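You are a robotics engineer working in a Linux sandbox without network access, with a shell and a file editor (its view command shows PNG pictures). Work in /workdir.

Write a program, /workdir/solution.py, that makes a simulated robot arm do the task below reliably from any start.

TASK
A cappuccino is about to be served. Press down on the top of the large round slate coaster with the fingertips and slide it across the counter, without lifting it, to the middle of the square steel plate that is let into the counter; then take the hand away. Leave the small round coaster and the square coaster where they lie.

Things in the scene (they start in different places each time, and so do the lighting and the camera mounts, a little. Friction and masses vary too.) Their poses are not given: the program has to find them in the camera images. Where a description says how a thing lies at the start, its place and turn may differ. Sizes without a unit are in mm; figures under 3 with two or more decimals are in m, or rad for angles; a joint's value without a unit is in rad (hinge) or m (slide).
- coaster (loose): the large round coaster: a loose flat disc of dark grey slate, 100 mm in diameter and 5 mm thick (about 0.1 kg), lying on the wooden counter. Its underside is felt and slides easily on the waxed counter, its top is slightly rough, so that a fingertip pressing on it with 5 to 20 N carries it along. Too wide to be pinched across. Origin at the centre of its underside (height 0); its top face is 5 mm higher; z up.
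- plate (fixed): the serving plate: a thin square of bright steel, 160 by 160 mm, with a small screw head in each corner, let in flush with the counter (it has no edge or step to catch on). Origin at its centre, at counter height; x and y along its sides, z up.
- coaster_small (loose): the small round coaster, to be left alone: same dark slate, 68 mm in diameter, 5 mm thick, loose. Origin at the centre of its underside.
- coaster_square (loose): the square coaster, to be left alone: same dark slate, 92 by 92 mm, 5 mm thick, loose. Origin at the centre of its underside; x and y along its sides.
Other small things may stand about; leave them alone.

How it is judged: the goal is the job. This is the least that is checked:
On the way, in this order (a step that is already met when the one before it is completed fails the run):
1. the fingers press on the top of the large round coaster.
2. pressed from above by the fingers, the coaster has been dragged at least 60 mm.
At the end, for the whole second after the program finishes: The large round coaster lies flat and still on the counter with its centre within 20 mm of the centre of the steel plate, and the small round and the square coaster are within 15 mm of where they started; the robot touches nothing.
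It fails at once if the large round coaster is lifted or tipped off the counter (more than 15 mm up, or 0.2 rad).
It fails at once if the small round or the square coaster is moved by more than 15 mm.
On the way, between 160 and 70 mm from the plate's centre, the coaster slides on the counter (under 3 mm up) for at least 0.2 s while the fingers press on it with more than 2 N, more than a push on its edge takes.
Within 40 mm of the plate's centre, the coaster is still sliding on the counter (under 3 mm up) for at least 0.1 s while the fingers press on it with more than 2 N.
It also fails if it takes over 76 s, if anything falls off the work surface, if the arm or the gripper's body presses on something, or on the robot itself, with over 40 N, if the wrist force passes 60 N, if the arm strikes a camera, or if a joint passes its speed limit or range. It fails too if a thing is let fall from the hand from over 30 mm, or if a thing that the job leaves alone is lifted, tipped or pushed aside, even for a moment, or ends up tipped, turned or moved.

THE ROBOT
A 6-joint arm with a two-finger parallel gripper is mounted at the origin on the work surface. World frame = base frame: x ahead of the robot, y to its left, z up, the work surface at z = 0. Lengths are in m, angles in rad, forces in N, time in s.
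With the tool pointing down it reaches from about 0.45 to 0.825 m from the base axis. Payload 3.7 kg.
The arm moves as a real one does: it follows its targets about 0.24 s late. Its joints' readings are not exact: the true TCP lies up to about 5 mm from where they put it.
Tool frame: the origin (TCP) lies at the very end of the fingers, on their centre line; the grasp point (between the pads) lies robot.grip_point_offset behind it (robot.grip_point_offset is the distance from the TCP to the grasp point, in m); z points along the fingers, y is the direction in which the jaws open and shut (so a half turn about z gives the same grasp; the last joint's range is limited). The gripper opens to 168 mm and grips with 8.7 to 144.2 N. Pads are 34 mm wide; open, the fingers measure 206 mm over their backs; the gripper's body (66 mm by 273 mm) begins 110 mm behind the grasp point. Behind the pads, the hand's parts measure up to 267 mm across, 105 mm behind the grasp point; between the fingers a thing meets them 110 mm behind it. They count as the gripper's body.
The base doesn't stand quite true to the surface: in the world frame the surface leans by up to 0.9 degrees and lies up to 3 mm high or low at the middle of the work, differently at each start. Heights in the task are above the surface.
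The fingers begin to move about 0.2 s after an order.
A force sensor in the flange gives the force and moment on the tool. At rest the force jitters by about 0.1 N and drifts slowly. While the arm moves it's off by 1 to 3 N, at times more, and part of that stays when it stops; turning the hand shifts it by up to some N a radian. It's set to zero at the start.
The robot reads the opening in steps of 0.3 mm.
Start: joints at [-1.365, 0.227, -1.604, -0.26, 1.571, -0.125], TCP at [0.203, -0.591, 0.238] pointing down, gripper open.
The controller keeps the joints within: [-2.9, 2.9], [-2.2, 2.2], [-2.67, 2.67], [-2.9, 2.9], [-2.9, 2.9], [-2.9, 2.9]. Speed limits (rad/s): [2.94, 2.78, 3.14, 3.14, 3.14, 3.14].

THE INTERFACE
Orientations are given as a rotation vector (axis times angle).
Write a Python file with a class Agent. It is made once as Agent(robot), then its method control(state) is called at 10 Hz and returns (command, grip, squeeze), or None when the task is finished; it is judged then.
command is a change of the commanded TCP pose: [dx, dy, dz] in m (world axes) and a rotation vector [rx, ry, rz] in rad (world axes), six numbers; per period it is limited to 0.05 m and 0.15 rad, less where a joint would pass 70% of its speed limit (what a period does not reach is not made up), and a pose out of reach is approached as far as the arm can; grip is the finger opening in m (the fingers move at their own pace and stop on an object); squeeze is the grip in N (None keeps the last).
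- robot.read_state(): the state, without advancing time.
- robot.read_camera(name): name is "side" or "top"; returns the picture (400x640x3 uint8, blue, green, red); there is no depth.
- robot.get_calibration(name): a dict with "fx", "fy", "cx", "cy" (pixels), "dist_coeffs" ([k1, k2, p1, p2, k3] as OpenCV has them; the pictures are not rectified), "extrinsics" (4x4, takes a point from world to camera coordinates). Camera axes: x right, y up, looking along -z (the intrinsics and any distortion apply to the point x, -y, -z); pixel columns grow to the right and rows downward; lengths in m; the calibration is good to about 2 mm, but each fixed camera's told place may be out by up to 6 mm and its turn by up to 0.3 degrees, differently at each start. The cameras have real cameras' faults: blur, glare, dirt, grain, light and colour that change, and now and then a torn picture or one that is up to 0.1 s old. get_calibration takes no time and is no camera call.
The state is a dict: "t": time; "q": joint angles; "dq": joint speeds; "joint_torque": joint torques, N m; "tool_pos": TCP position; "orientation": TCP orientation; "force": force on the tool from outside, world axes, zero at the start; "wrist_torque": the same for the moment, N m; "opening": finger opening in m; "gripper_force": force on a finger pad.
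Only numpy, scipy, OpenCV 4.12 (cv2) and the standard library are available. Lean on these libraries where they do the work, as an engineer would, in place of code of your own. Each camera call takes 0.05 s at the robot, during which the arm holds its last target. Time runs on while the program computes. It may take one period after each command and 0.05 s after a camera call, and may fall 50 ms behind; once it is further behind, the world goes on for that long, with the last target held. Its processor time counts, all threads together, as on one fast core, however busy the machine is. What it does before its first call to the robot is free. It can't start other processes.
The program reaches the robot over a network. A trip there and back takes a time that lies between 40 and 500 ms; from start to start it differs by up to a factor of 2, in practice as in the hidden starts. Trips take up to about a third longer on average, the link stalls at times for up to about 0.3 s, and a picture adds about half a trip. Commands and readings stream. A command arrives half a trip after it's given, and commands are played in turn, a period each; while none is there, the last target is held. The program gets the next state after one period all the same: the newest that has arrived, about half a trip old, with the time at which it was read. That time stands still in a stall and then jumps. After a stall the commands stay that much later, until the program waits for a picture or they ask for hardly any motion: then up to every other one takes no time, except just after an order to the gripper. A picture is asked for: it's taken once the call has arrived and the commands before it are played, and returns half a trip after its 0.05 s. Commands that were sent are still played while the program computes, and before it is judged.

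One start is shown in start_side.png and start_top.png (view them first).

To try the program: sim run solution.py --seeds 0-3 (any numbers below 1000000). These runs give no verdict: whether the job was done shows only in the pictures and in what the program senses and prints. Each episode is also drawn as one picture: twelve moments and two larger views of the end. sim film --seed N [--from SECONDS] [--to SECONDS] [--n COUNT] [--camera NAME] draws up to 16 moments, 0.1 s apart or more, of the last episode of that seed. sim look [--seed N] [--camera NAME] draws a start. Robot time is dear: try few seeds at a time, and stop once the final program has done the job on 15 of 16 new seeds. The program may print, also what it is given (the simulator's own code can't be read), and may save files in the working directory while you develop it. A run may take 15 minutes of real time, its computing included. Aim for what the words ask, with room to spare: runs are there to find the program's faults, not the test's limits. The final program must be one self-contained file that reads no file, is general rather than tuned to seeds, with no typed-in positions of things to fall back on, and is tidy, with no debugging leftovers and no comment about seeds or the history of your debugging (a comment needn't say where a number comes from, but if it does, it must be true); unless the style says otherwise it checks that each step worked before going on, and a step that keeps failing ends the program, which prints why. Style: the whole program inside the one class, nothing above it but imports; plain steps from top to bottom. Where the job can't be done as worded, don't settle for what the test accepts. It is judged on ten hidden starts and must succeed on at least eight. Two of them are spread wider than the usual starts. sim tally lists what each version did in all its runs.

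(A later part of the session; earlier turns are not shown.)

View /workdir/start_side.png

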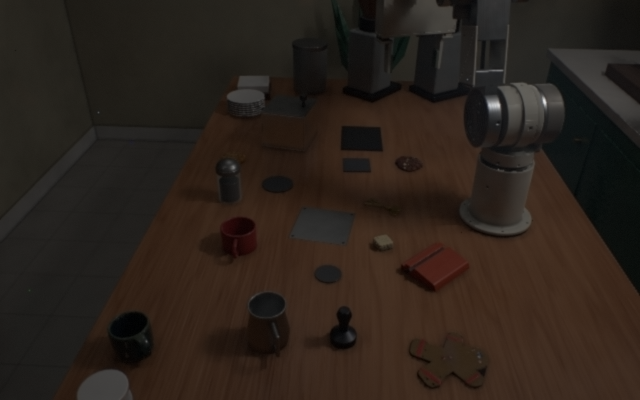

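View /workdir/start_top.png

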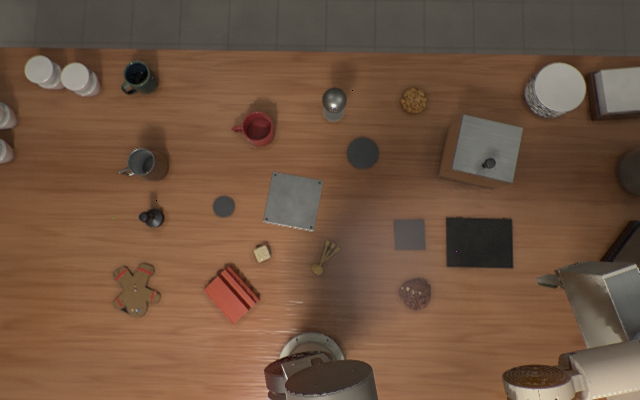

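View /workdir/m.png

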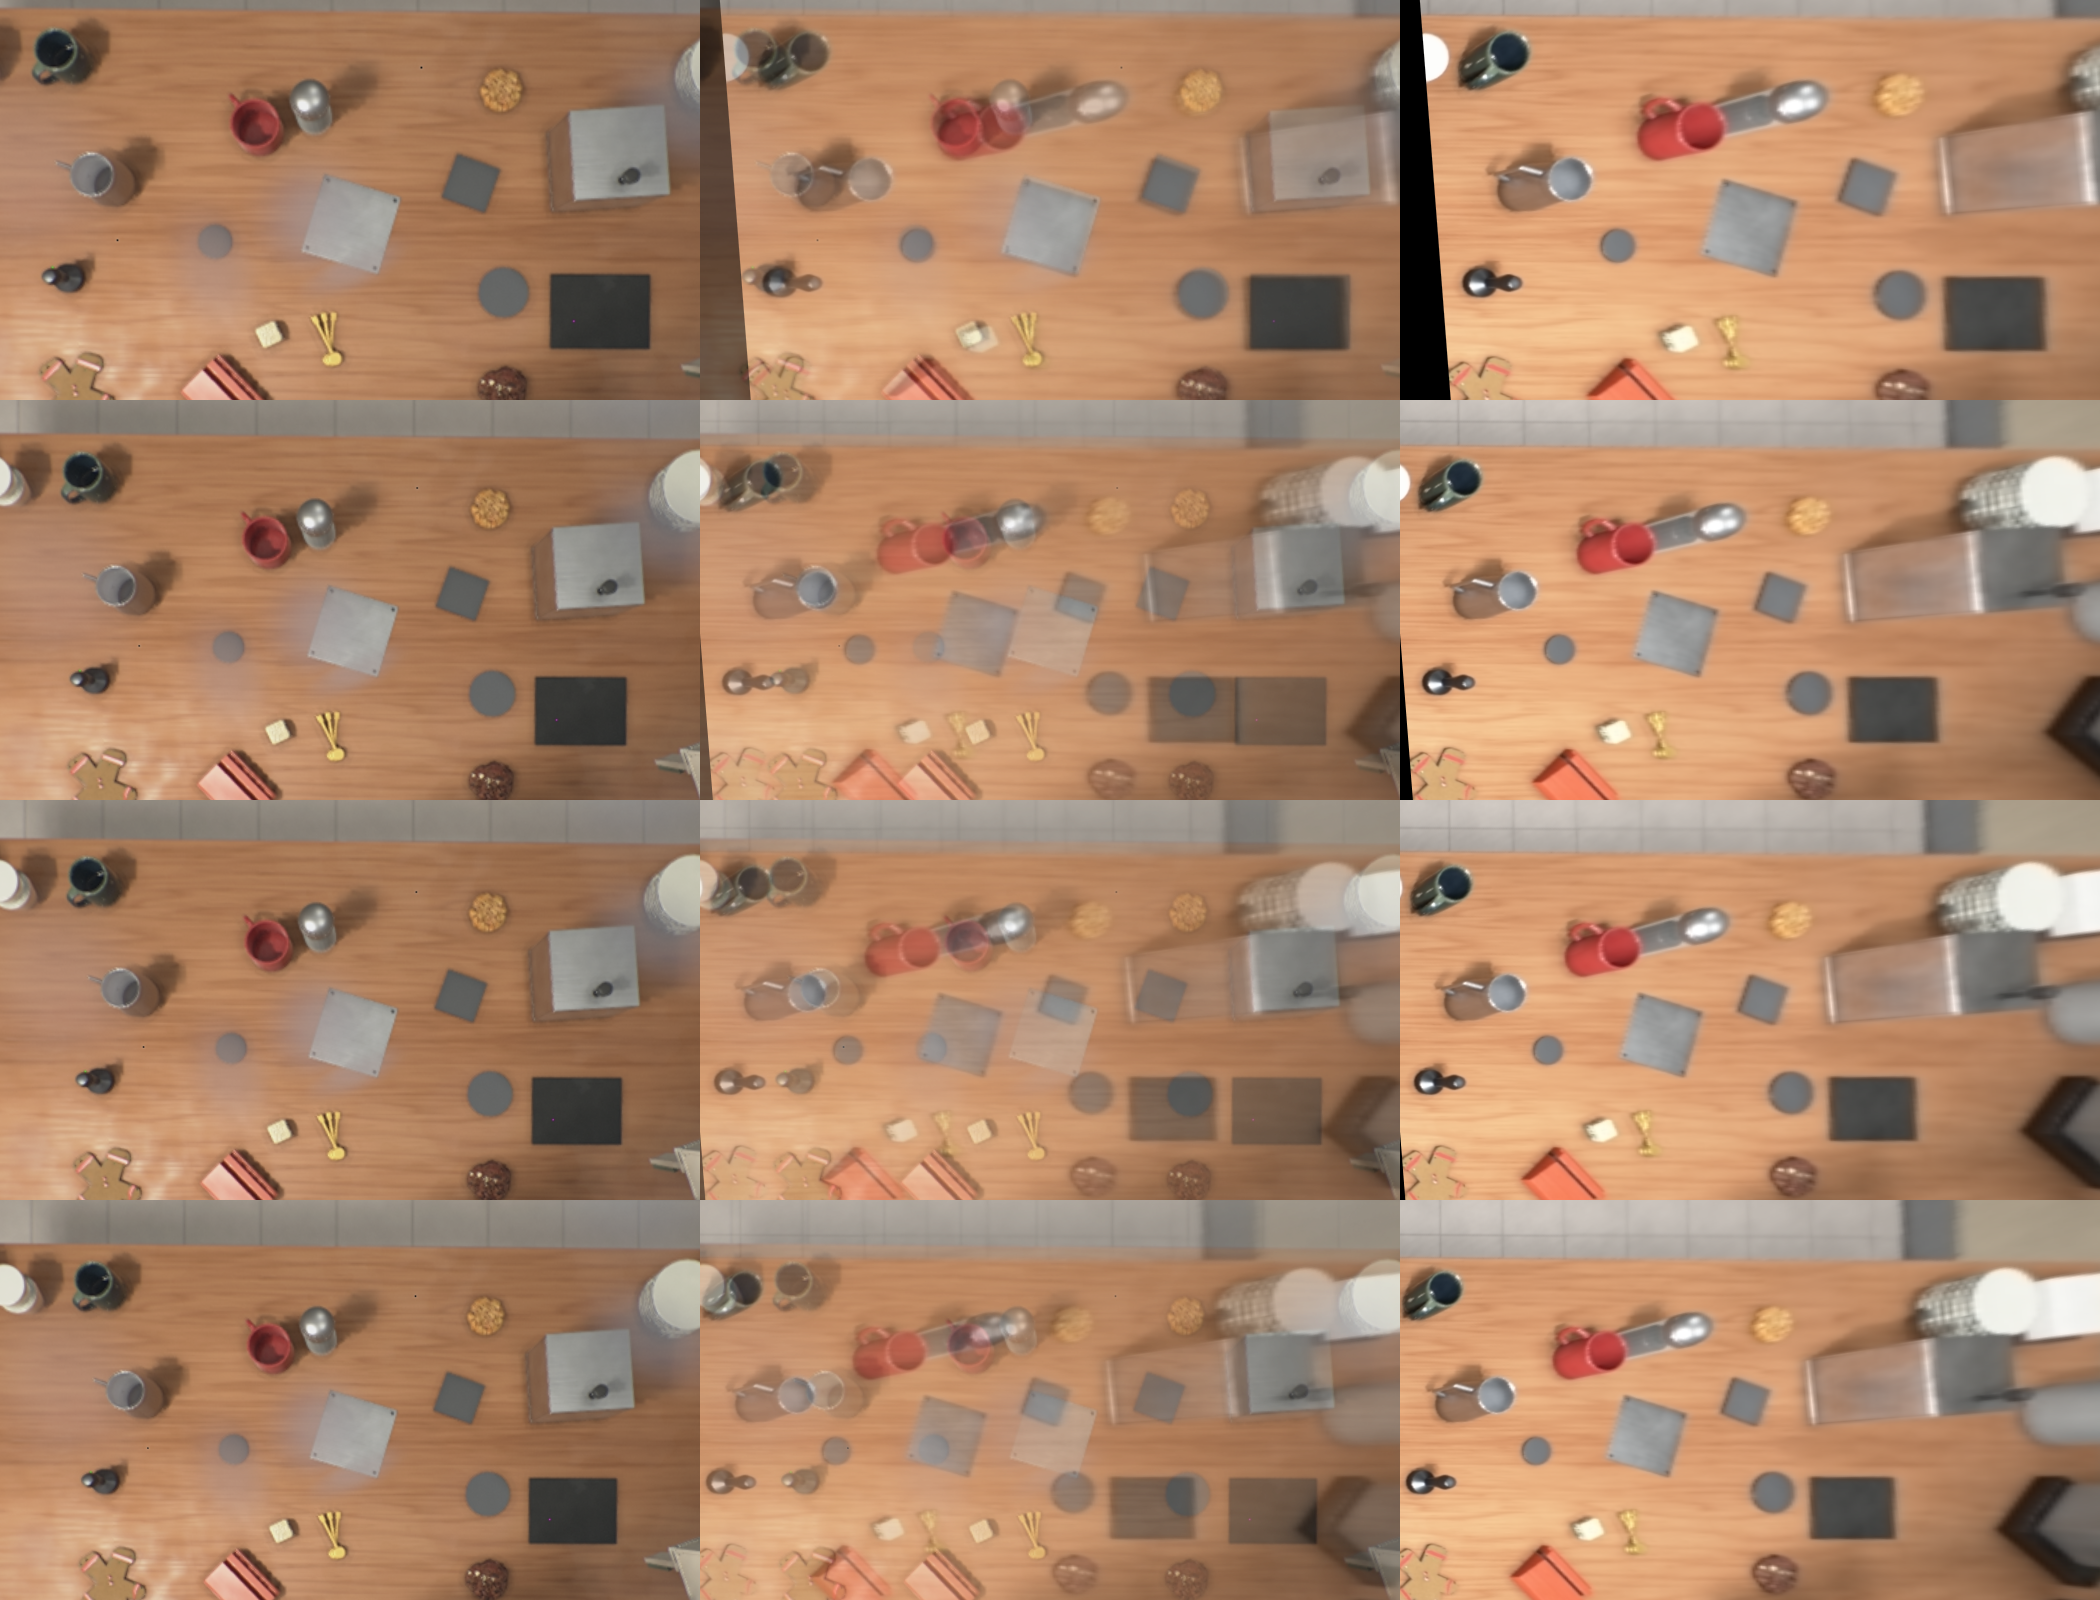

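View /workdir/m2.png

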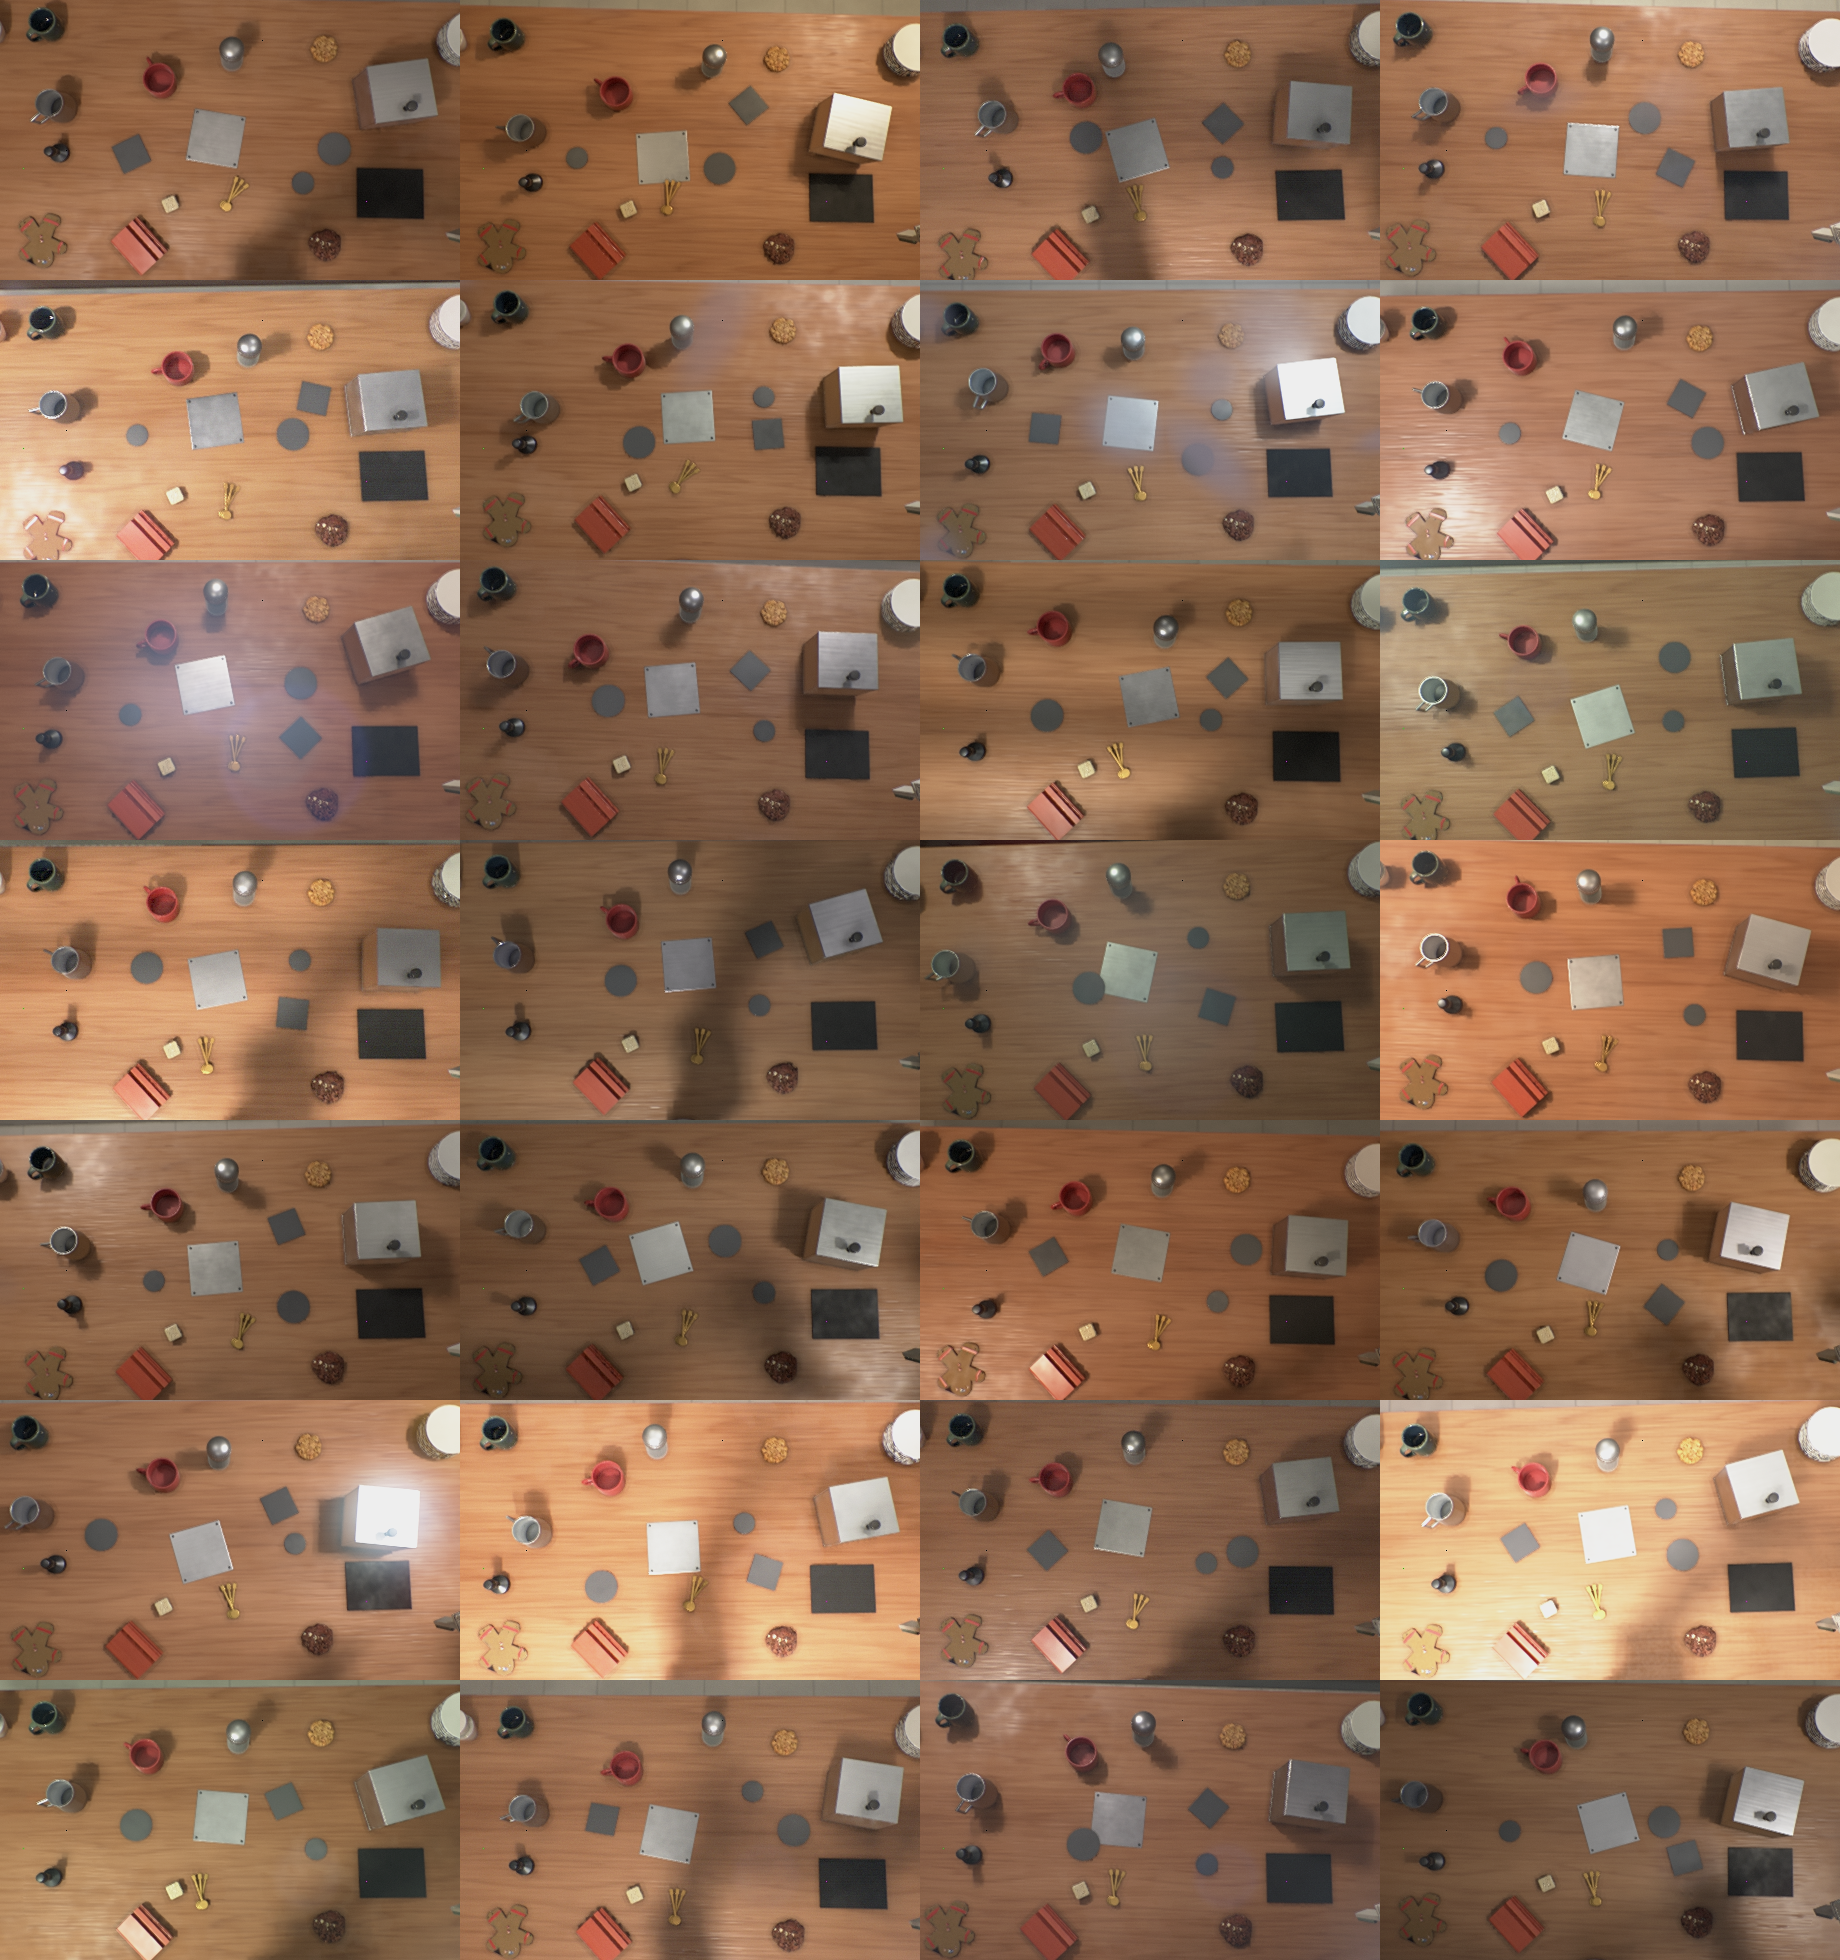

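```bash
cd /workdir; cat > solution.py <<'E'
import cv2
import numpy as np
from scipy import ndimage, optimize, sparse
from scipy.sparse.csgraph import dijkstra
from scipy.spatial.transform import Rotation


class Agent:
    """Slides the large round coaster onto the steel plate with the fingertips."""

    # Things, as (is round, radius or half side, height of the top face), in m.
    COASTER = (True, 0.050, 0.005)
    SMALL = (True, 0.034, 0.005)
    SQUARE = (False, 0.046, 0.005)
    PLATE = (False, 0.080, 0.0)

    # The map of the counter: rows run along x and columns along y.
    CELL = 0.0025
    MAP_ORIGIN = np.array([0.20, -0.70])
    MAP_SHAPE = (320, 560)

    # The robot.
    PERIOD = 0.1
    REACH = (0.45, 0.825)
    BODY_HALF = (0.033, 0.137)
    OPENING = 0.012
    TRAVEL_HEIGHT = 0.25

    # The job.
    PRESS = 11.0
    SLIDE_SPEED = 0.025
    TOLERANCE = 0.010

    class Failure(Exception):
        """A step did not work."""

    def __init__(self, robot):
        self.robot = robot
        self.cells = self.MAP_ORIGIN + self.CELL * np.moveaxis(np.indices(self.MAP_SHAPE), 0, -1)
        self.state = None
        self.steps = self.job()

    # ---------------------------------------------------------------- seeing

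    def photograph(self, camera, count):
        """The median of several pictures, which sheds grain and torn frames."""
        pictures = [self.robot.read_camera(camera) for _ in range(count)]
        return np.median(pictures, axis=0).astype(np.float32)

    def to_map(self, picture, camera, height):
        """The picture redrawn on the map, as a level plane at the given height."""
        cal = self.robot.get_calibration(camera)
        pose = np.asarray(cal["extrinsics"])
        points = self.cells @ pose[:3, :2].T + height * pose[:3, 2] + pose[:3, 3]
        ideal = np.stack([points[..., 0], -points[..., 1]], -1) / -points[..., 2:]
        pixels = ideal * [cal["fx"], cal["fy"]] + [cal["cx"], cal["cy"]]
        matrix = np.array([[cal["fx"], 0, cal["cx"]], [0, cal["fy"], cal["cy"]], [0, 0, 1.0]])
        straight = cv2.undistort(picture, matrix, np.asarray(cal["dist_coeffs"], float))
        return cv2.remap(straight, pixels.astype(np.float32), None, cv2.INTER_LINEAR,
                         borderMode=cv2.BORDER_REPLICATE)

    def sample(self, image, points):
        """The values of a map at points given in m."""
        index = np.moveaxis((points - self.MAP_ORIGIN) / self.CELL, -1, 0)
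        return ndimage.map_coordinates(image, index, order=1, mode="nearest")

    def outline(self, thing, turn):
        """Points on a thing's outline, about its centre, and their outward normals."""
        is_round, size, _ = thing
        if is_round:
            angles = np.linspace(0, 2 * np.pi, 80, endpoint=False)
            along = np.zeros(80)
        else:
            angles = turn + np.repeat(np.arange(4) * np.pi / 2, 20)
            along = np.tile(np.linspace(-0.88, 0.88, 20), 4)
        normals = np.column_stack([np.cos(angles), np.sin(angles)])
        tangents = normals[:, ::-1] * [-1, 1]
        return size * (normals + along[:, None] * tangents), normals

    def distance_to(self, thing, pose):
        """A map of the distance to a thing that lies at (x, y, turn); not positive on it."""
        is_round, size, _ = thing
        offset = self.cells - pose[:2]
        if is_round:
            return np.linalg.norm(offset, axis=-1) - size
        c, s = np.cos(pose[2]), np.sin(pose[2])
        beyond = np.abs(offset @ [[c, -s], [s, c]]) - size
        return np.linalg.norm(np.maximum(beyond, 0), axis=-1)

    def find(self, picture, thing, region):
        """The pose (x, y, turn) of a thing within a region of the map, or None."""
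        is_round, size, height = thing
        blue, _, red = cv2.split(np.log(self.to_map(picture, "top", height) + 10))

        # Slate is darker in red than both wood and steel; steel is less warm than wood.
        warmth = red - blue
        shade = warmth if thing is self.PLATE else red + warmth
        slopes = [ndimage.gaussian_filter(shade, 1.3, order=order) for order in ((1, 0), (0, 1))]
        strength = np.hypot(*slopes) + 0.008

        # Score each place by how well the edges there point along the outline's normals.
        half = int(1.5 * size / self.CELL)
        scores = np.full(self.MAP_SHAPE, -1.0)
        turns = np.zeros(self.MAP_SHAPE)
        for turn in [0.0] if is_round else np.radians(np.arange(0, 90, 5)):
            points, normals = self.outline(thing, turn)
            index = tuple(np.rint(points.T / self.CELL).astype(int) + half)
            score = 0
            for slope, normal in zip(slopes, normals.T):
                kernel = np.zeros((2 * half + 1, 2 * half + 1), np.float32)
                np.add.at(kernel, index, normal / len(normal))
                score = score + cv2.filter2D(slope / strength, -1, kernel)
            turns[score > scores] = turn
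            scores = np.maximum(scores, score)
        peaks = region & (scores > 0.35) & (scores == ndimage.maximum_filter(scores, 15))

        # Of these, take the one whose outline fits best around a plain, grey face.
        best, best_merit = None, 0.45
        for peak in sorted(map(tuple, np.argwhere(peaks)), key=lambda p: -scores[p])[:8]:
            pose, fit = self.fit_outline(slopes, thing, np.append(self.cells[peak], turns[peak]))
            points, normals = self.outline(thing, pose[2])
            face = pose[:2] + points * np.linspace(0.1, 0.75, 8)[:, None, None]
            pattern = np.std(self.sample(cv2.GaussianBlur(red, None, 1.5), face))
            tint = np.median(self.sample(warmth, face)) - np.median(warmth)
            merit = fit - 2 * max(pattern - 0.05, 0) - 2 * max(tint + 0.1, 0)
            self.dbg.append((thing, pose, scores[peak], fit, pattern, tint, merit))
            if merit > best_merit:
                best, best_merit = pose, merit
        return best

    def fit_outline(self, slopes, thing, guess):
        """The pose that puts the outline on the nearest edges, and the share of it that is on them."""
        points, normals = self.outline(thing, guess[2])
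        steps = np.linspace(-0.010, 0.010, 41)
        rays = guess[:2] + points[:, None] + steps[:, None] * normals[:, None]
        rise = sum(self.sample(slope, rays) * normal[:, None] for slope, normal in zip(slopes, normals.T))
        edges = rays[np.arange(len(rays)), rise.argmax(axis=1)]

        def misfit(values):
            points, normals = self.outline(thing, values[2])
            return np.sum((edges - values[:2] - points) * normals, axis=1) - values[3]

        fit = optimize.least_squares(misfit, np.append(guess, 0), loss="cauchy", f_scale=0.001)
        share = np.mean(np.abs(fit.fun) < 0.0015)
        return fit.x[:3], share * (abs(fit.x[3]) < 0.005)
E
cat > vt.py <<'E'
import pickle,glob,cv2,numpy as np,time,sys
from solution import Agent
d=pickle.load(open(sorted(glob.glob('data/g*'))[0],'rb'))
class R:
    def get_calibration(s,n): return d['cal_'+n]
Agent.job=lambda s:None
a=Agent(R())
r=np.linalg.norm(a.cells,axis=-1); reg=(r>.38)&(r<.88)
for i in range(1,61):
    im=cv2.imread(f'looks/t{i}.png').astype('f4'); out=f'{i:2d} ';t=time.process_time()
    for th in (a.COASTER,a.SMALL,a.SQUARE,a.PLATE):
        a.dbg=[];p=a.find(im,th,reg)
        L=sorted(a.dbg,key=lambda x:-x[-1])
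        out+='| %5.2f %5.2f s%.2f f%.2f p%.2f t%.2f /%5.2f '%(*L[0][1][:2],*L[0][2:6],L[1][-1] if len(L)>1 else -1)
    print(out,'%.1f'%(time.process_time()-t))
E
python3 vt.py
```

```text
 1 |  0.40  0.33 s0.97 f0.99 p0.02 t-0.56 / 0.35 |  0.65 -0.24 s0.96 f1.00 p0.01 t-0.56 / 0.55 |  0.48 -0.23 s0.96 f0.96 p0.02 t-0.56 / 0.54 |  0.53  0.06 s0.94 f0.99 p0.02 t-0.56 / 0.55  6.4
 2 |  0.43 -0.14 s0.97 f1.00 p0.02 t-0.60 / 0.33 |  0.60 -0.18 s0.96 f0.97 p0.02 t-0.59 / 0.64 |  0.54  0.27 s0.95 f0.85 p0.03 t-0.57 / 0.58 |  0.52 -0.00 s0.94 f0.89 p0.03 t-0.56 / 0.41  5.6
 3 |  0.60 -0.26 s0.96 f1.00 p0.01 t-0.51 / 0.38 |  0.51 -0.31 s0.96 f1.00 p0.01 t-0.51 / 0.97 |  0.53  0.25 s0.96 f1.00 p0.01 t-0.51 / 0.29 |  0.52 -0.04 s0.93 f0.82 p0.04 t-0.48 / 0.57  5.7
 4 |  0.62  0.32 s0.96 f1.00 p0.02 t-0.55 / 0.38 |  0.63 -0.20 s0.96 f1.00 p0.02 t-0.55 / 0.59 |  0.45 -0.25 s0.96 f0.95 p0.01 t-0.54 / 0.68 |  0.57 -0.00 s0.94 f1.00 p0.06 t-0.56 / 0.56  5.7
 5 |  0.53 -0.25 s0.96 f1.00 p0.01 t-0.48 / 0.39 |  0.46  0.25 s0.95 f1.00 p0.03 t-0.49 / 0.64 |  0.66 -0.17 s0.96 f1.00 p0.01 t-0.49 / 0.62 |  0.57  0.05 s0.93 f1.00 p0.02 t-0.47 / 0.61  5.9
 6 |  0.52 -0.14 s0.96 f0.88 p0.04 t-0.61 / 0.30 |  0.62 -0.24 s0.96 f0.95 p0.03 t-0.60 / 0.37 |  0.54  0.28 s0.96 f0.94 p0.01 t-0.63 / 0.68 |  0.53  0.00 s0.94 f0.91 p0.05 t-0.59 / 0.50  5.5
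 7 |  0.61 -0.17 s0.96 f0.97 p0.02 t-0.51 / 0.45 |  0.49 -0.26 s0.96 f1.00 p0.01 t-0.52 / 0.62 |  0.51  0.23 s0.96 f1.00 p0.01 t-0.52 / 0.45 |  0.55  0.03 s0.93 f0.99 p0.03 t-0.50 / 0.51  5.2
 8 |  0.42 -0.28 s0.96 f0.99 p0.03 t-0.53 / 0.46 |  0.60 -0.23 s0.96 f1.00 p0.01 t-0.54 / 0.28 |  0.52  0.28 s0.96 f0.99 p0.01 t-0.54 / 0.62 |  0.53  0.07 s0.94 f1.00 p0.04 t-0.56 / 0.43  5.1
 9 |  0.53  0.23 s0.95 f0.93 p0.02 t-0.48 / 0.47 |  0.41 -0.23 s0.96 f0.93 p0.01 t-0.42 / 0.52 |  0.61 -0.21 s0.95 f0.90 p0.02 t-0.43 / 0.53 |  0.57 -0.01 s0.93 f0.99 p0.01 t-0.44 / 0.53  5.3
10 |  0.37 -0.27 s0.96 f1.00 p0.06 t-0.57 / 0.44 |  0.67 -0.22 s0.97 f0.99 p0.02 t-0.58 / 0.37 |  0.56  0.21 s0.97 f0.99 p0.02 t-0.58 / 0.60 |  0.60 -0.01 s0.95 f0.97 p0.02 t-0.61 / 0.44  5.3
11 |  0.52 -0.36 s0.95 f0.97 p0.04 t-0.37 / 0.30 |  0.45  0.23 s0.95 f1.00 p0.01 t-0.40 / 0.67 |  0.47 -0.23 s0.94 f0.96 p0.01 t-0.47 / 0.65 |  0.50 -0.00 s0.90 f0.99 p0.02 t-0.27 / 0.52  5.9
12 |  0.51  0.27 s0.97 f1.00 p0.02 t-0.59 / 0.34 |  0.63 -0.20 s0.96 f1.00 p0.02 t-0.59 / 0.60 |  0.49 -0.19 s0.96 f1.00 p0.01 t-0.59 / 0.59 |  0.52  0.06 s0.94 f0.97 p0.01 t-0.58 / 0.84  5.4
13 |  0.59  0.37 s0.84 f0.88 p0.06 t-0.46 / 0.30 |  0.44 -0.23 s0.96 f0.94 p0.01 t-0.40 / 0.84 |  0.58 -0.23 s0.95 f0.95 p0.03 t-0.40 / 0.53 |  0.58  0.04 s0.90 f0.97 p0.06 t-0.37 / 0.50  5.5
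14 |  0.59 -0.16 s0.95 f1.00 p0.02 t-0.52 / 0.35 |  0.64 -0.27 s0.94 f0.93 p0.02 t-0.48 / 0.59 |  0.56  0.29 s0.95 f1.00 p0.01 t-0.44 / 0.59 |  0.59  0.00 s0.93 f1.00 p0.04 t-0.44 / 0.53  5.7
15 |  0.55 -0.22 s0.96 f0.99 p0.05 t-0.54 / 0.33 |  0.56  0.21 s0.96 f1.00 p0.01 t-0.52 / 0.54 |  0.68 -0.14 s0.95 f1.00 p0.03 t-0.52 / 0.68 |  0.57  0.03 s0.93 f1.00 p0.01 t-0.52 / 0.72  5.7
16 |  0.39  0.33 s0.97 f1.00 p0.02 t-0.59 / 0.38 |  0.57 -0.20 s0.96 f1.00 p0.01 t-0.58 / 0.40 |  0.44 -0.26 s0.96 f1.00 p0.03 t-0.60 / 0.61 |  0.53 -0.01 s0.94 f0.99 p0.04 t-0.57 / 0.44  5.6
17 |  0.64 -0.22 s0.97 f0.99 p0.01 t-0.51 / 0.33 |  0.51  0.27 s0.95 f1.00 p0.04 t-0.49 / 0.52 |  0.46 -0.26 s0.96 f1.00 p0.02 t-0.50 / 0.53 |  0.58 -0.04 s0.94 f1.00 p0.04 t-0.50 / 0.59  6.1
18 |  0.54 -0.34 s0.96 f1.00 p0.02 t-0.54 / 0.38 |  0.60  0.21 s0.96 f1.00 p0.01 t-0.54 / 0.56 |  0.42 -0.24 s0.95 f1.00 p0.01 t-0.54 / 0.66 |  0.55  0.02 s0.94 f0.99 p0.06 t-0.56 / 0.56  7.1
19 |  0.39  0.18 s0.97 f0.99 p0.01 t-0.58 / 0.38 |  0.59 -0.18 s0.97 f1.00 p0.02 t-0.56 / 0.42 |  0.41 -0.20 s0.96 f1.00 p0.02 t-0.58 / 0.60 |  0.53  0.06 s0.94 f0.99 p0.03 t-0.54 / 0.37  8.1
20 |  0.43 -0.22 s0.96 f0.97 p0.04 t-0.54 / 0.36 |  0.64 -0.24 s0.96 f0.99 p0.02 t-0.53 / 0.42 |  0.50  0.24 s0.95 f0.99 p0.09 t-0.53 / 0.45 |  0.53  0.02 s0.94 f0.95 p0.13 t-0.53 / 0.69  5.9
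21 |  0.65 -0.27 s0.97 f1.00 p0.01 t-0.55 / 0.35 |  0.45 -0.19 s0.97 f1.00 p0.01 t-0.55 / 0.55 |  0.52  0.27 s0.96 f0.85 p0.02 t-0.54 / 0.65 |  0.55  0.04 s0.94 f0.99 p0.06 t-0.53 / 0.41  5.7
22 |  0.48 -0.22 s0.97 f1.00 p0.04 t-0.52 / 0.35 |  0.54  0.27 s0.96 f1.00 p0.06 t-0.51 / 0.73 |  0.64 -0.24 s0.96 f1.00 p0.02 t-0.52 / 0.66 |  0.53 -0.03 s0.93 f1.00 p0.10 t-0.53 / 0.43  5.5
23 |  0.58 -0.32 s0.95 f0.99 p0.03 t-0.49 / 0.40 |  0.55  0.25 s0.96 f1.00 p0.01 t-0.50 / 0.57 |  0.46 -0.22 s0.95 f1.00 p0.02 t-0.51 / 0.33 |  0.57  0.02 s0.94 f1.00 p0.05 t-0.50 / 0.40  5.5
24 |  0.47  0.21 s0.96 f1.00 p0.03 t-0.57 / 0.34 |  0.43 -0.27 s0.97 f1.00 p0.02 t-0.60 / 0.86 |  0.59 -0.25 s0.96 f1.00 p0.01 t-0.60 / 0.26 |  0.52 -0.02 s0.94 f0.99 p0.06 t-0.56 / 0.54  5.3
25 |  0.39 -0.25 s0.96 f1.00 p0.01 t-0.50 / 0.39 |  0.65 -0.23 s0.95 f1.00 p0.03 t-0.50 / 0.57 |  0.45  0.27 s0.95 f1.00 p0.03 t-0.46 / 0.59 |  0.53 -0.04 s0.92 f0.96 p0.03 t-0.46 / 0.47  5.6
26 |  0.57 -0.18 s0.96 f1.00 p0.02 t-0.57 / 0.36 |  0.53  0.27 s0.97 f1.00 p0.01 t-0.57 / 0.49 |  0.46 -0.26 s0.96 f1.00 p0.04 t-0.59 / 0.54 |  0.54 -0.02 s0.94 f0.99 p0.06 t-0.57 / 0.52  5.5
27 |  0.48  0.17 s0.96 f1.00 p0.02 t-0.56 / 0.34 |  0.64 -0.27 s0.96 f1.00 p0.04 t-0.57 / 0.64 |  0.47 -0.24 s0.96 f0.96 p0.00 t-0.58 / 0.68 |  0.58 -0.02 s0.94 f0.97 p0.05 t-0.57 / 0.52  5.3
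28 |  0.51 -0.22 s0.96 f0.95 p0.02 t-0.59 / 0.54 |  0.41 -0.27 s0.96 f0.99 p0.01 t-0.57 / 0.57 |  0.46  0.22 s0.96 f1.00 p0.03 t-0.52 / 0.34 |  0.56  0.03 s0.93 f1.00 p0.02 t-0.50 / 0.46  5.1
29 |  0.53 -0.24 s0.97 f1.00 p0.01 t-0.59 / 0.36 |  0.52  0.25 s0.96 f1.00 p0.03 t-0.57 / 0.78 |  0.41 -0.30 s0.97 f1.00 p0.02 t-0.59 / 0.37 |  0.50 -0.01 s0.92 f0.91 p0.04 t-0.62 / 0.57  5.2
30 |  0.61  0.35 s0.97 f1.00 p0.03 t-0.63 / 0.33 |  0.43 -0.25 s0.97 f1.00 p0.03 t-0.62 / 0.50 |  0.64 -0.25 s0.96 f1.00 p0.03 t-0.62 / 0.64 |  0.50  0.01 s0.95 f1.00 p0.03 t-0.60 / 0.60  5.4
31 |  0.57 -0.28 s0.94 f0.75 p0.03 t-0.46 / 0.41 |  0.44 -0.22 s0.95 f0.95 p0.03 t-0.51 / 0.49 |  0.50  0.23 s0.95 f0.95 p0.03 t-0.45 / 0.59 |  0.56 -0.02 s0.91 f0.86 p0.02 t-0.42 / 0.27  6.2
32 |  0.60 -0.28 s0.96 f1.00 p0.03 t-0.43 / 0.38 |  0.67 -0.18 s0.96 f1.00 p0.01 t-0.43 / 0.96 |  0.52  0.31 s0.88 f0.78 p0.03 t-0.47 / 0.48 |  0.53  0.02 s0.88 f0.96 p0.05 t-0.37 / 0.59  5.5
33 |  0.52 -0.35 s0.97 f1.00 p0.02 t-0.62 / 0.35 |  0.42 -0.26 s0.97 f1.00 p0.02 t-0.63 / 0.35 |  0.51  0.26 s0.97 f1.00 p0.01 t-0.63 / 0.69 |  0.55  0.01 s0.94 f1.00 p0.02 t-0.60 / 0.58  5.8
34 |  0.46 -0.13 s0.97 f1.00 p0.01 t-0.58 / 0.41 |  0.50  0.31 s0.96 f1.00 p0.01 t-0.58 / 0.41 |  0.65 -0.22 s0.96 f1.00 p0.03 t-0.57 / 0.29 |  0.50  0.05 s0.93 f0.95 p0.02 t-0.58 / 0.41  5.2
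35 |  0.56  0.16 s0.97 f1.00 p0.03 t-0.56 / 0.34 |  0.46 -0.26 s0.97 f1.00 p0.01 t-0.57 / 0.41 |  0.60 -0.26 s0.96 f0.99 p0.01 t-0.56 / 0.61 |  0.52  0.00 s0.94 f1.00 p0.05 t-0.55 / 0.50  5.5
36 |  0.62 -0.14 s0.96 f1.00 p0.03 t-0.54 / 0.33 |  0.56  0.31 s0.96 f1.00 p0.01 t-0.55 / 0.50 |  0.46 -0.23 s0.96 f1.00 p0.01 t-0.60 / 0.44 |  0.52  0.02 s0.95 f0.96 p0.03 t-0.57 / 0.61  5.1
37 |  0.50 -0.23 s0.97 f1.00 p0.01 t-0.55 / 0.30 |  0.50  0.25 s0.96 f1.00 p0.03 t-0.54 / 0.67 |  0.61 -0.30 s0.96 f1.00 p0.01 t-0.55 / 0.40 |  0.55  0.01 s0.94 f0.95 p0.03 t-0.55 / 0.55  5.2
38 |  0.48  0.12 s0.97 f1.00 p0.00 t-0.62 / 0.39 |  0.62 -0.26 s0.96 f1.00 p0.03 t-0.60 / 0.33 |  0.50 -0.27 s0.96 f1.00 p0.02 t-0.61 / 0.62 |  0.56 -0.03 s0.94 f1.00 p0.04 t-0.60 / 0.40  5.1
39 |  0.43 -0.18 s0.88 f1.00 p0.04 t-0.46 / 0.59 |  0.58 -0.26 s0.94 f1.00 p0.05 t-0.49 / 0.55 |  0.52  0.28 s0.96 f1.00 p0.02 t-0.50 / 0.33 |  0.54  0.02 s0.88 f1.00 p0.03 t-0.53 / 0.60  5.5
40 |  0.48 -0.33 s0.96 f1.00 p0.01 t-0.52 / 0.29 |  0.51  0.27 s0.96 f1.00 p0.02 t-0.52 / 0.74 |  0.61 -0.27 s0.96 f1.00 p0.01 t-0.52 / 0.65 |  0.55  0.01 s0.94 f1.00 p0.04 t-0.50 / 0.54  5.7
41 |  0.60 -0.25 s0.95 f0.97 p0.02 t-0.42 / 0.34 |  0.51  0.27 s0.95 f1.00 p0.02 t-0.48 / 0.51 |  0.43 -0.25 s0.95 f1.00 p0.02 t-0.49 / 0.38 |  0.60  0.04 s0.77 f0.95 p0.03 t-0.30 / 0.66  5.5
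42 |  0.55  0.21 s0.96 f1.00 p0.01 t-0.56 / 0.41 |  0.45 -0.26 s0.96 f1.00 p0.01 t-0.57 / 0.46 |  0.64 -0.22 s0.96 f1.00 p0.03 t-0.58 / 0.69 |  0.58  0.02 s0.94 f1.00 p0.03 t-0.55 / 0.55  5.2
43 |  0.50  0.28 s0.97 f1.00 p0.02 t-0.58 / 0.36 |  0.49 -0.22 s0.97 f1.00 p0.01 t-0.57 / 0.44 |  0.61 -0.27 s0.96 f1.00 p0.01 t-0.57 / 0.62 |  0.56 -0.03 s0.94 f1.00 p0.05 t-0.58 / 0.36  5.2
44 |  0.68 -0.24 s0.97 f1.00 p0.01 t-0.49 / 0.35 |  0.48 -0.23 s0.96 f1.00 p0.01 t-0.50 / 0.93 |  0.50  0.26 s0.95 f1.00 p0.03 t-0.47 / 0.61 |  0.50 -0.01 s0.92 f1.00 p0.03 t-0.44 / 0.55  5.2
45 |  0.59  0.22 s0.97 f1.00 p0.04 t-0.58 / 0.40 |  0.61 -0.25 s0.97 f1.00 p0.03 t-0.57 / 0.34 |  0.44 -0.23 s0.96 f1.00 p0.07 t-0.57 / 0.68 |  0.55  0.00 s0.94 f0.97 p0.05 t-0.57 / 0.53  5.9
46 |  0.55  0.18 s0.97 f1.00 p0.01 t-0.55 / 0.36 |  0.47 -0.25 s0.96 f1.00 p0.02 t-0.56 / 0.44 |  0.67 -0.27 s0.96 f1.00 p0.05 t-0.55 / 0.61 |  0.60 -0.03 s0.94 f0.91 p0.03 t-0.55 / 0.59  5.3
47 |  0.52  0.15 s0.95 f0.94 p0.02 t-0.48 / 0.31 |  0.68 -0.19 s0.96 f1.00 p0.01 t-0.52 / 0.32 |  0.46 -0.24 s0.95 f1.00 p0.02 t-0.55 / 0.28 |  0.57  0.03 s0.79 f0.90 p0.05 t-0.43 / 0.59  5.4
48 |  0.56  0.19 s0.96 f0.99 p0.02 t-0.60 / 0.45 |  0.44 -0.29 s0.97 f1.00 p0.01 t-0.59 / 0.76 |  0.66 -0.25 s0.96 f1.00 p0.01 t-0.60 / 0.30 |  0.54  0.01 s0.95 f0.99 p0.04 t-0.57 / 0.48  5.3
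49 |  0.40 -0.23 s0.97 f1.00 p0.01 t-0.56 / 0.30 |  0.49  0.20 s0.97 f1.00 p0.02 t-0.56 / 0.81 |  0.65 -0.21 s0.96 f1.00 p0.01 t-0.56 / 0.56 |  0.52  0.01 s0.94 f1.00 p0.05 t-0.52 / 0.55  5.1
50 |  0.61 -0.14 s0.96 f1.00 p0.02 t-0.57 / 0.60 |  0.45 -0.26 s0.96 f0.99 p0.02 t-0.57 / 0.32 |  0.53  0.24 s0.96 f1.00 p0.01 t-0.57 / 0.69 |  0.57  0.05 s0.94 f1.00 p0.03 t-0.54 / 0.33  5.2
51 |  0.58 -0.33 s0.96 f1.00 p0.01 t-0.57 / 0.29 |  0.42 -0.24 s0.96 f1.00 p0.01 t-0.56 / 0.49 |  0.56  0.27 s0.96 f1.00 p0.03 t-0.57 / 0.60 |  0.57 -0.01 s0.94 f1.00 p0.02 t-0.58 / 0.46  6.0
52 |  0.50  0.30 s0.97 f1.00 p0.01 t-0.62 / 0.51 |  0.58 -0.21 s0.96 f1.00 p0.02 t-0.62 / 0.47 |  0.41 -0.20 s0.96 f1.00 p0.04 t-0.61 / 0.55 |  0.54  0.03 s0.94 f0.99 p0.01 t-0.65 / 0.24  5.6
53 |  0.57  0.36 s0.97 f0.99 p0.02 t-0.57 / 0.34 |  0.54 -0.23 s0.96 f1.00 p0.03 t-0.57 / 0.33 |  0.65 -0.19 s0.96 f1.00 p0.02 t-0.57 / 0.36 |  0.51  0.05 s0.94 f1.00 p0.01 t-0.56 / 0.02  5.3
54 |  0.41  0.23 s0.96 f0.99 p0.01 t-0.56 / 0.34 |  0.60 -0.20 s0.96 f1.00 p0.02 t-0.55 / 0.55 |  0.45 -0.26 s0.95 f1.00 p0.01 t-0.56 / 0.55 |  0.53  0.01 s0.94 f0.90 p0.02 t-0.60 / 0.61  5.1
55 |  0.51 -0.32 s0.96 f1.00 p0.03 t-0.51 / 0.41 |  0.48 -0.21 s0.96 f1.00 p0.01 t-0.51 / 0.26 |  0.52  0.28 s0.96 f1.00 p0.01 t-0.52 / 0.55 |  0.59  0.05 s0.93 f0.97 p0.03 t-0.47 / 0.52  5.1
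56 |  0.50 -0.26 s0.96 f1.00 p0.04 t-0.43 / 0.35 |  0.64 -0.21 s0.95 f1.00 p0.01 t-0.44 / 0.63 |  0.54  0.24 s0.95 f1.00 p0.01 t-0.44 / 0.56 |  0.57 -0.03 s0.93 f0.96 p0.00 t-0.48 / 0.49  5.2
57 |  0.53  0.25 s0.97 f0.99 p0.02 t-0.58 / 0.34 |  0.46 -0.30 s0.96 f1.00 p0.01 t-0.60 / 0.17 |  0.61 -0.20 s0.96 f1.00 p0.01 t-0.58 / 0.50 |  0.56 -0.01 s0.94 f1.00 p0.01 t-0.57 / 0.60  4.9
58 |  0.51 -0.35 s0.96 f1.00 p0.02 t-0.53 / 0.35 |  0.64 -0.23 s0.96 f1.00 p0.03 t-0.53 / 0.56 |  0.55  0.23 s0.96 f1.00 p0.01 t-0.54 / 0.25 |  0.51  0.03 s0.94 f1.00 p0.04 t-0.53 / 0.44  5.1
59 |  0.47  0.17 s0.95 f0.99 p0.01 t-0.53 / 0.31 |  0.41 -0.21 s0.96 f0.97 p0.01 t-0.67 / 0.49 |  0.58 -0.22 s0.96 f1.00 p0.01 t-0.55 / 0.34 |  0.55  0.06 s0.85 f0.90 p0.05 t-0.51 / 0.52  5.0
60 |  0.54 -0.20 s0.96 f1.00 p0.03 t-0.52 / 0.31 |  0.52  0.27 s0.96 f1.00 p0.01 t-0.53 / 0.36 |  0.43 -0.26 s0.95 f1.00 p0.03 t-0.54 / 0.69 |  0.54 -0.03 s0.94 f1.00 p0.01 t-0.53 / 0.44  4.9
```

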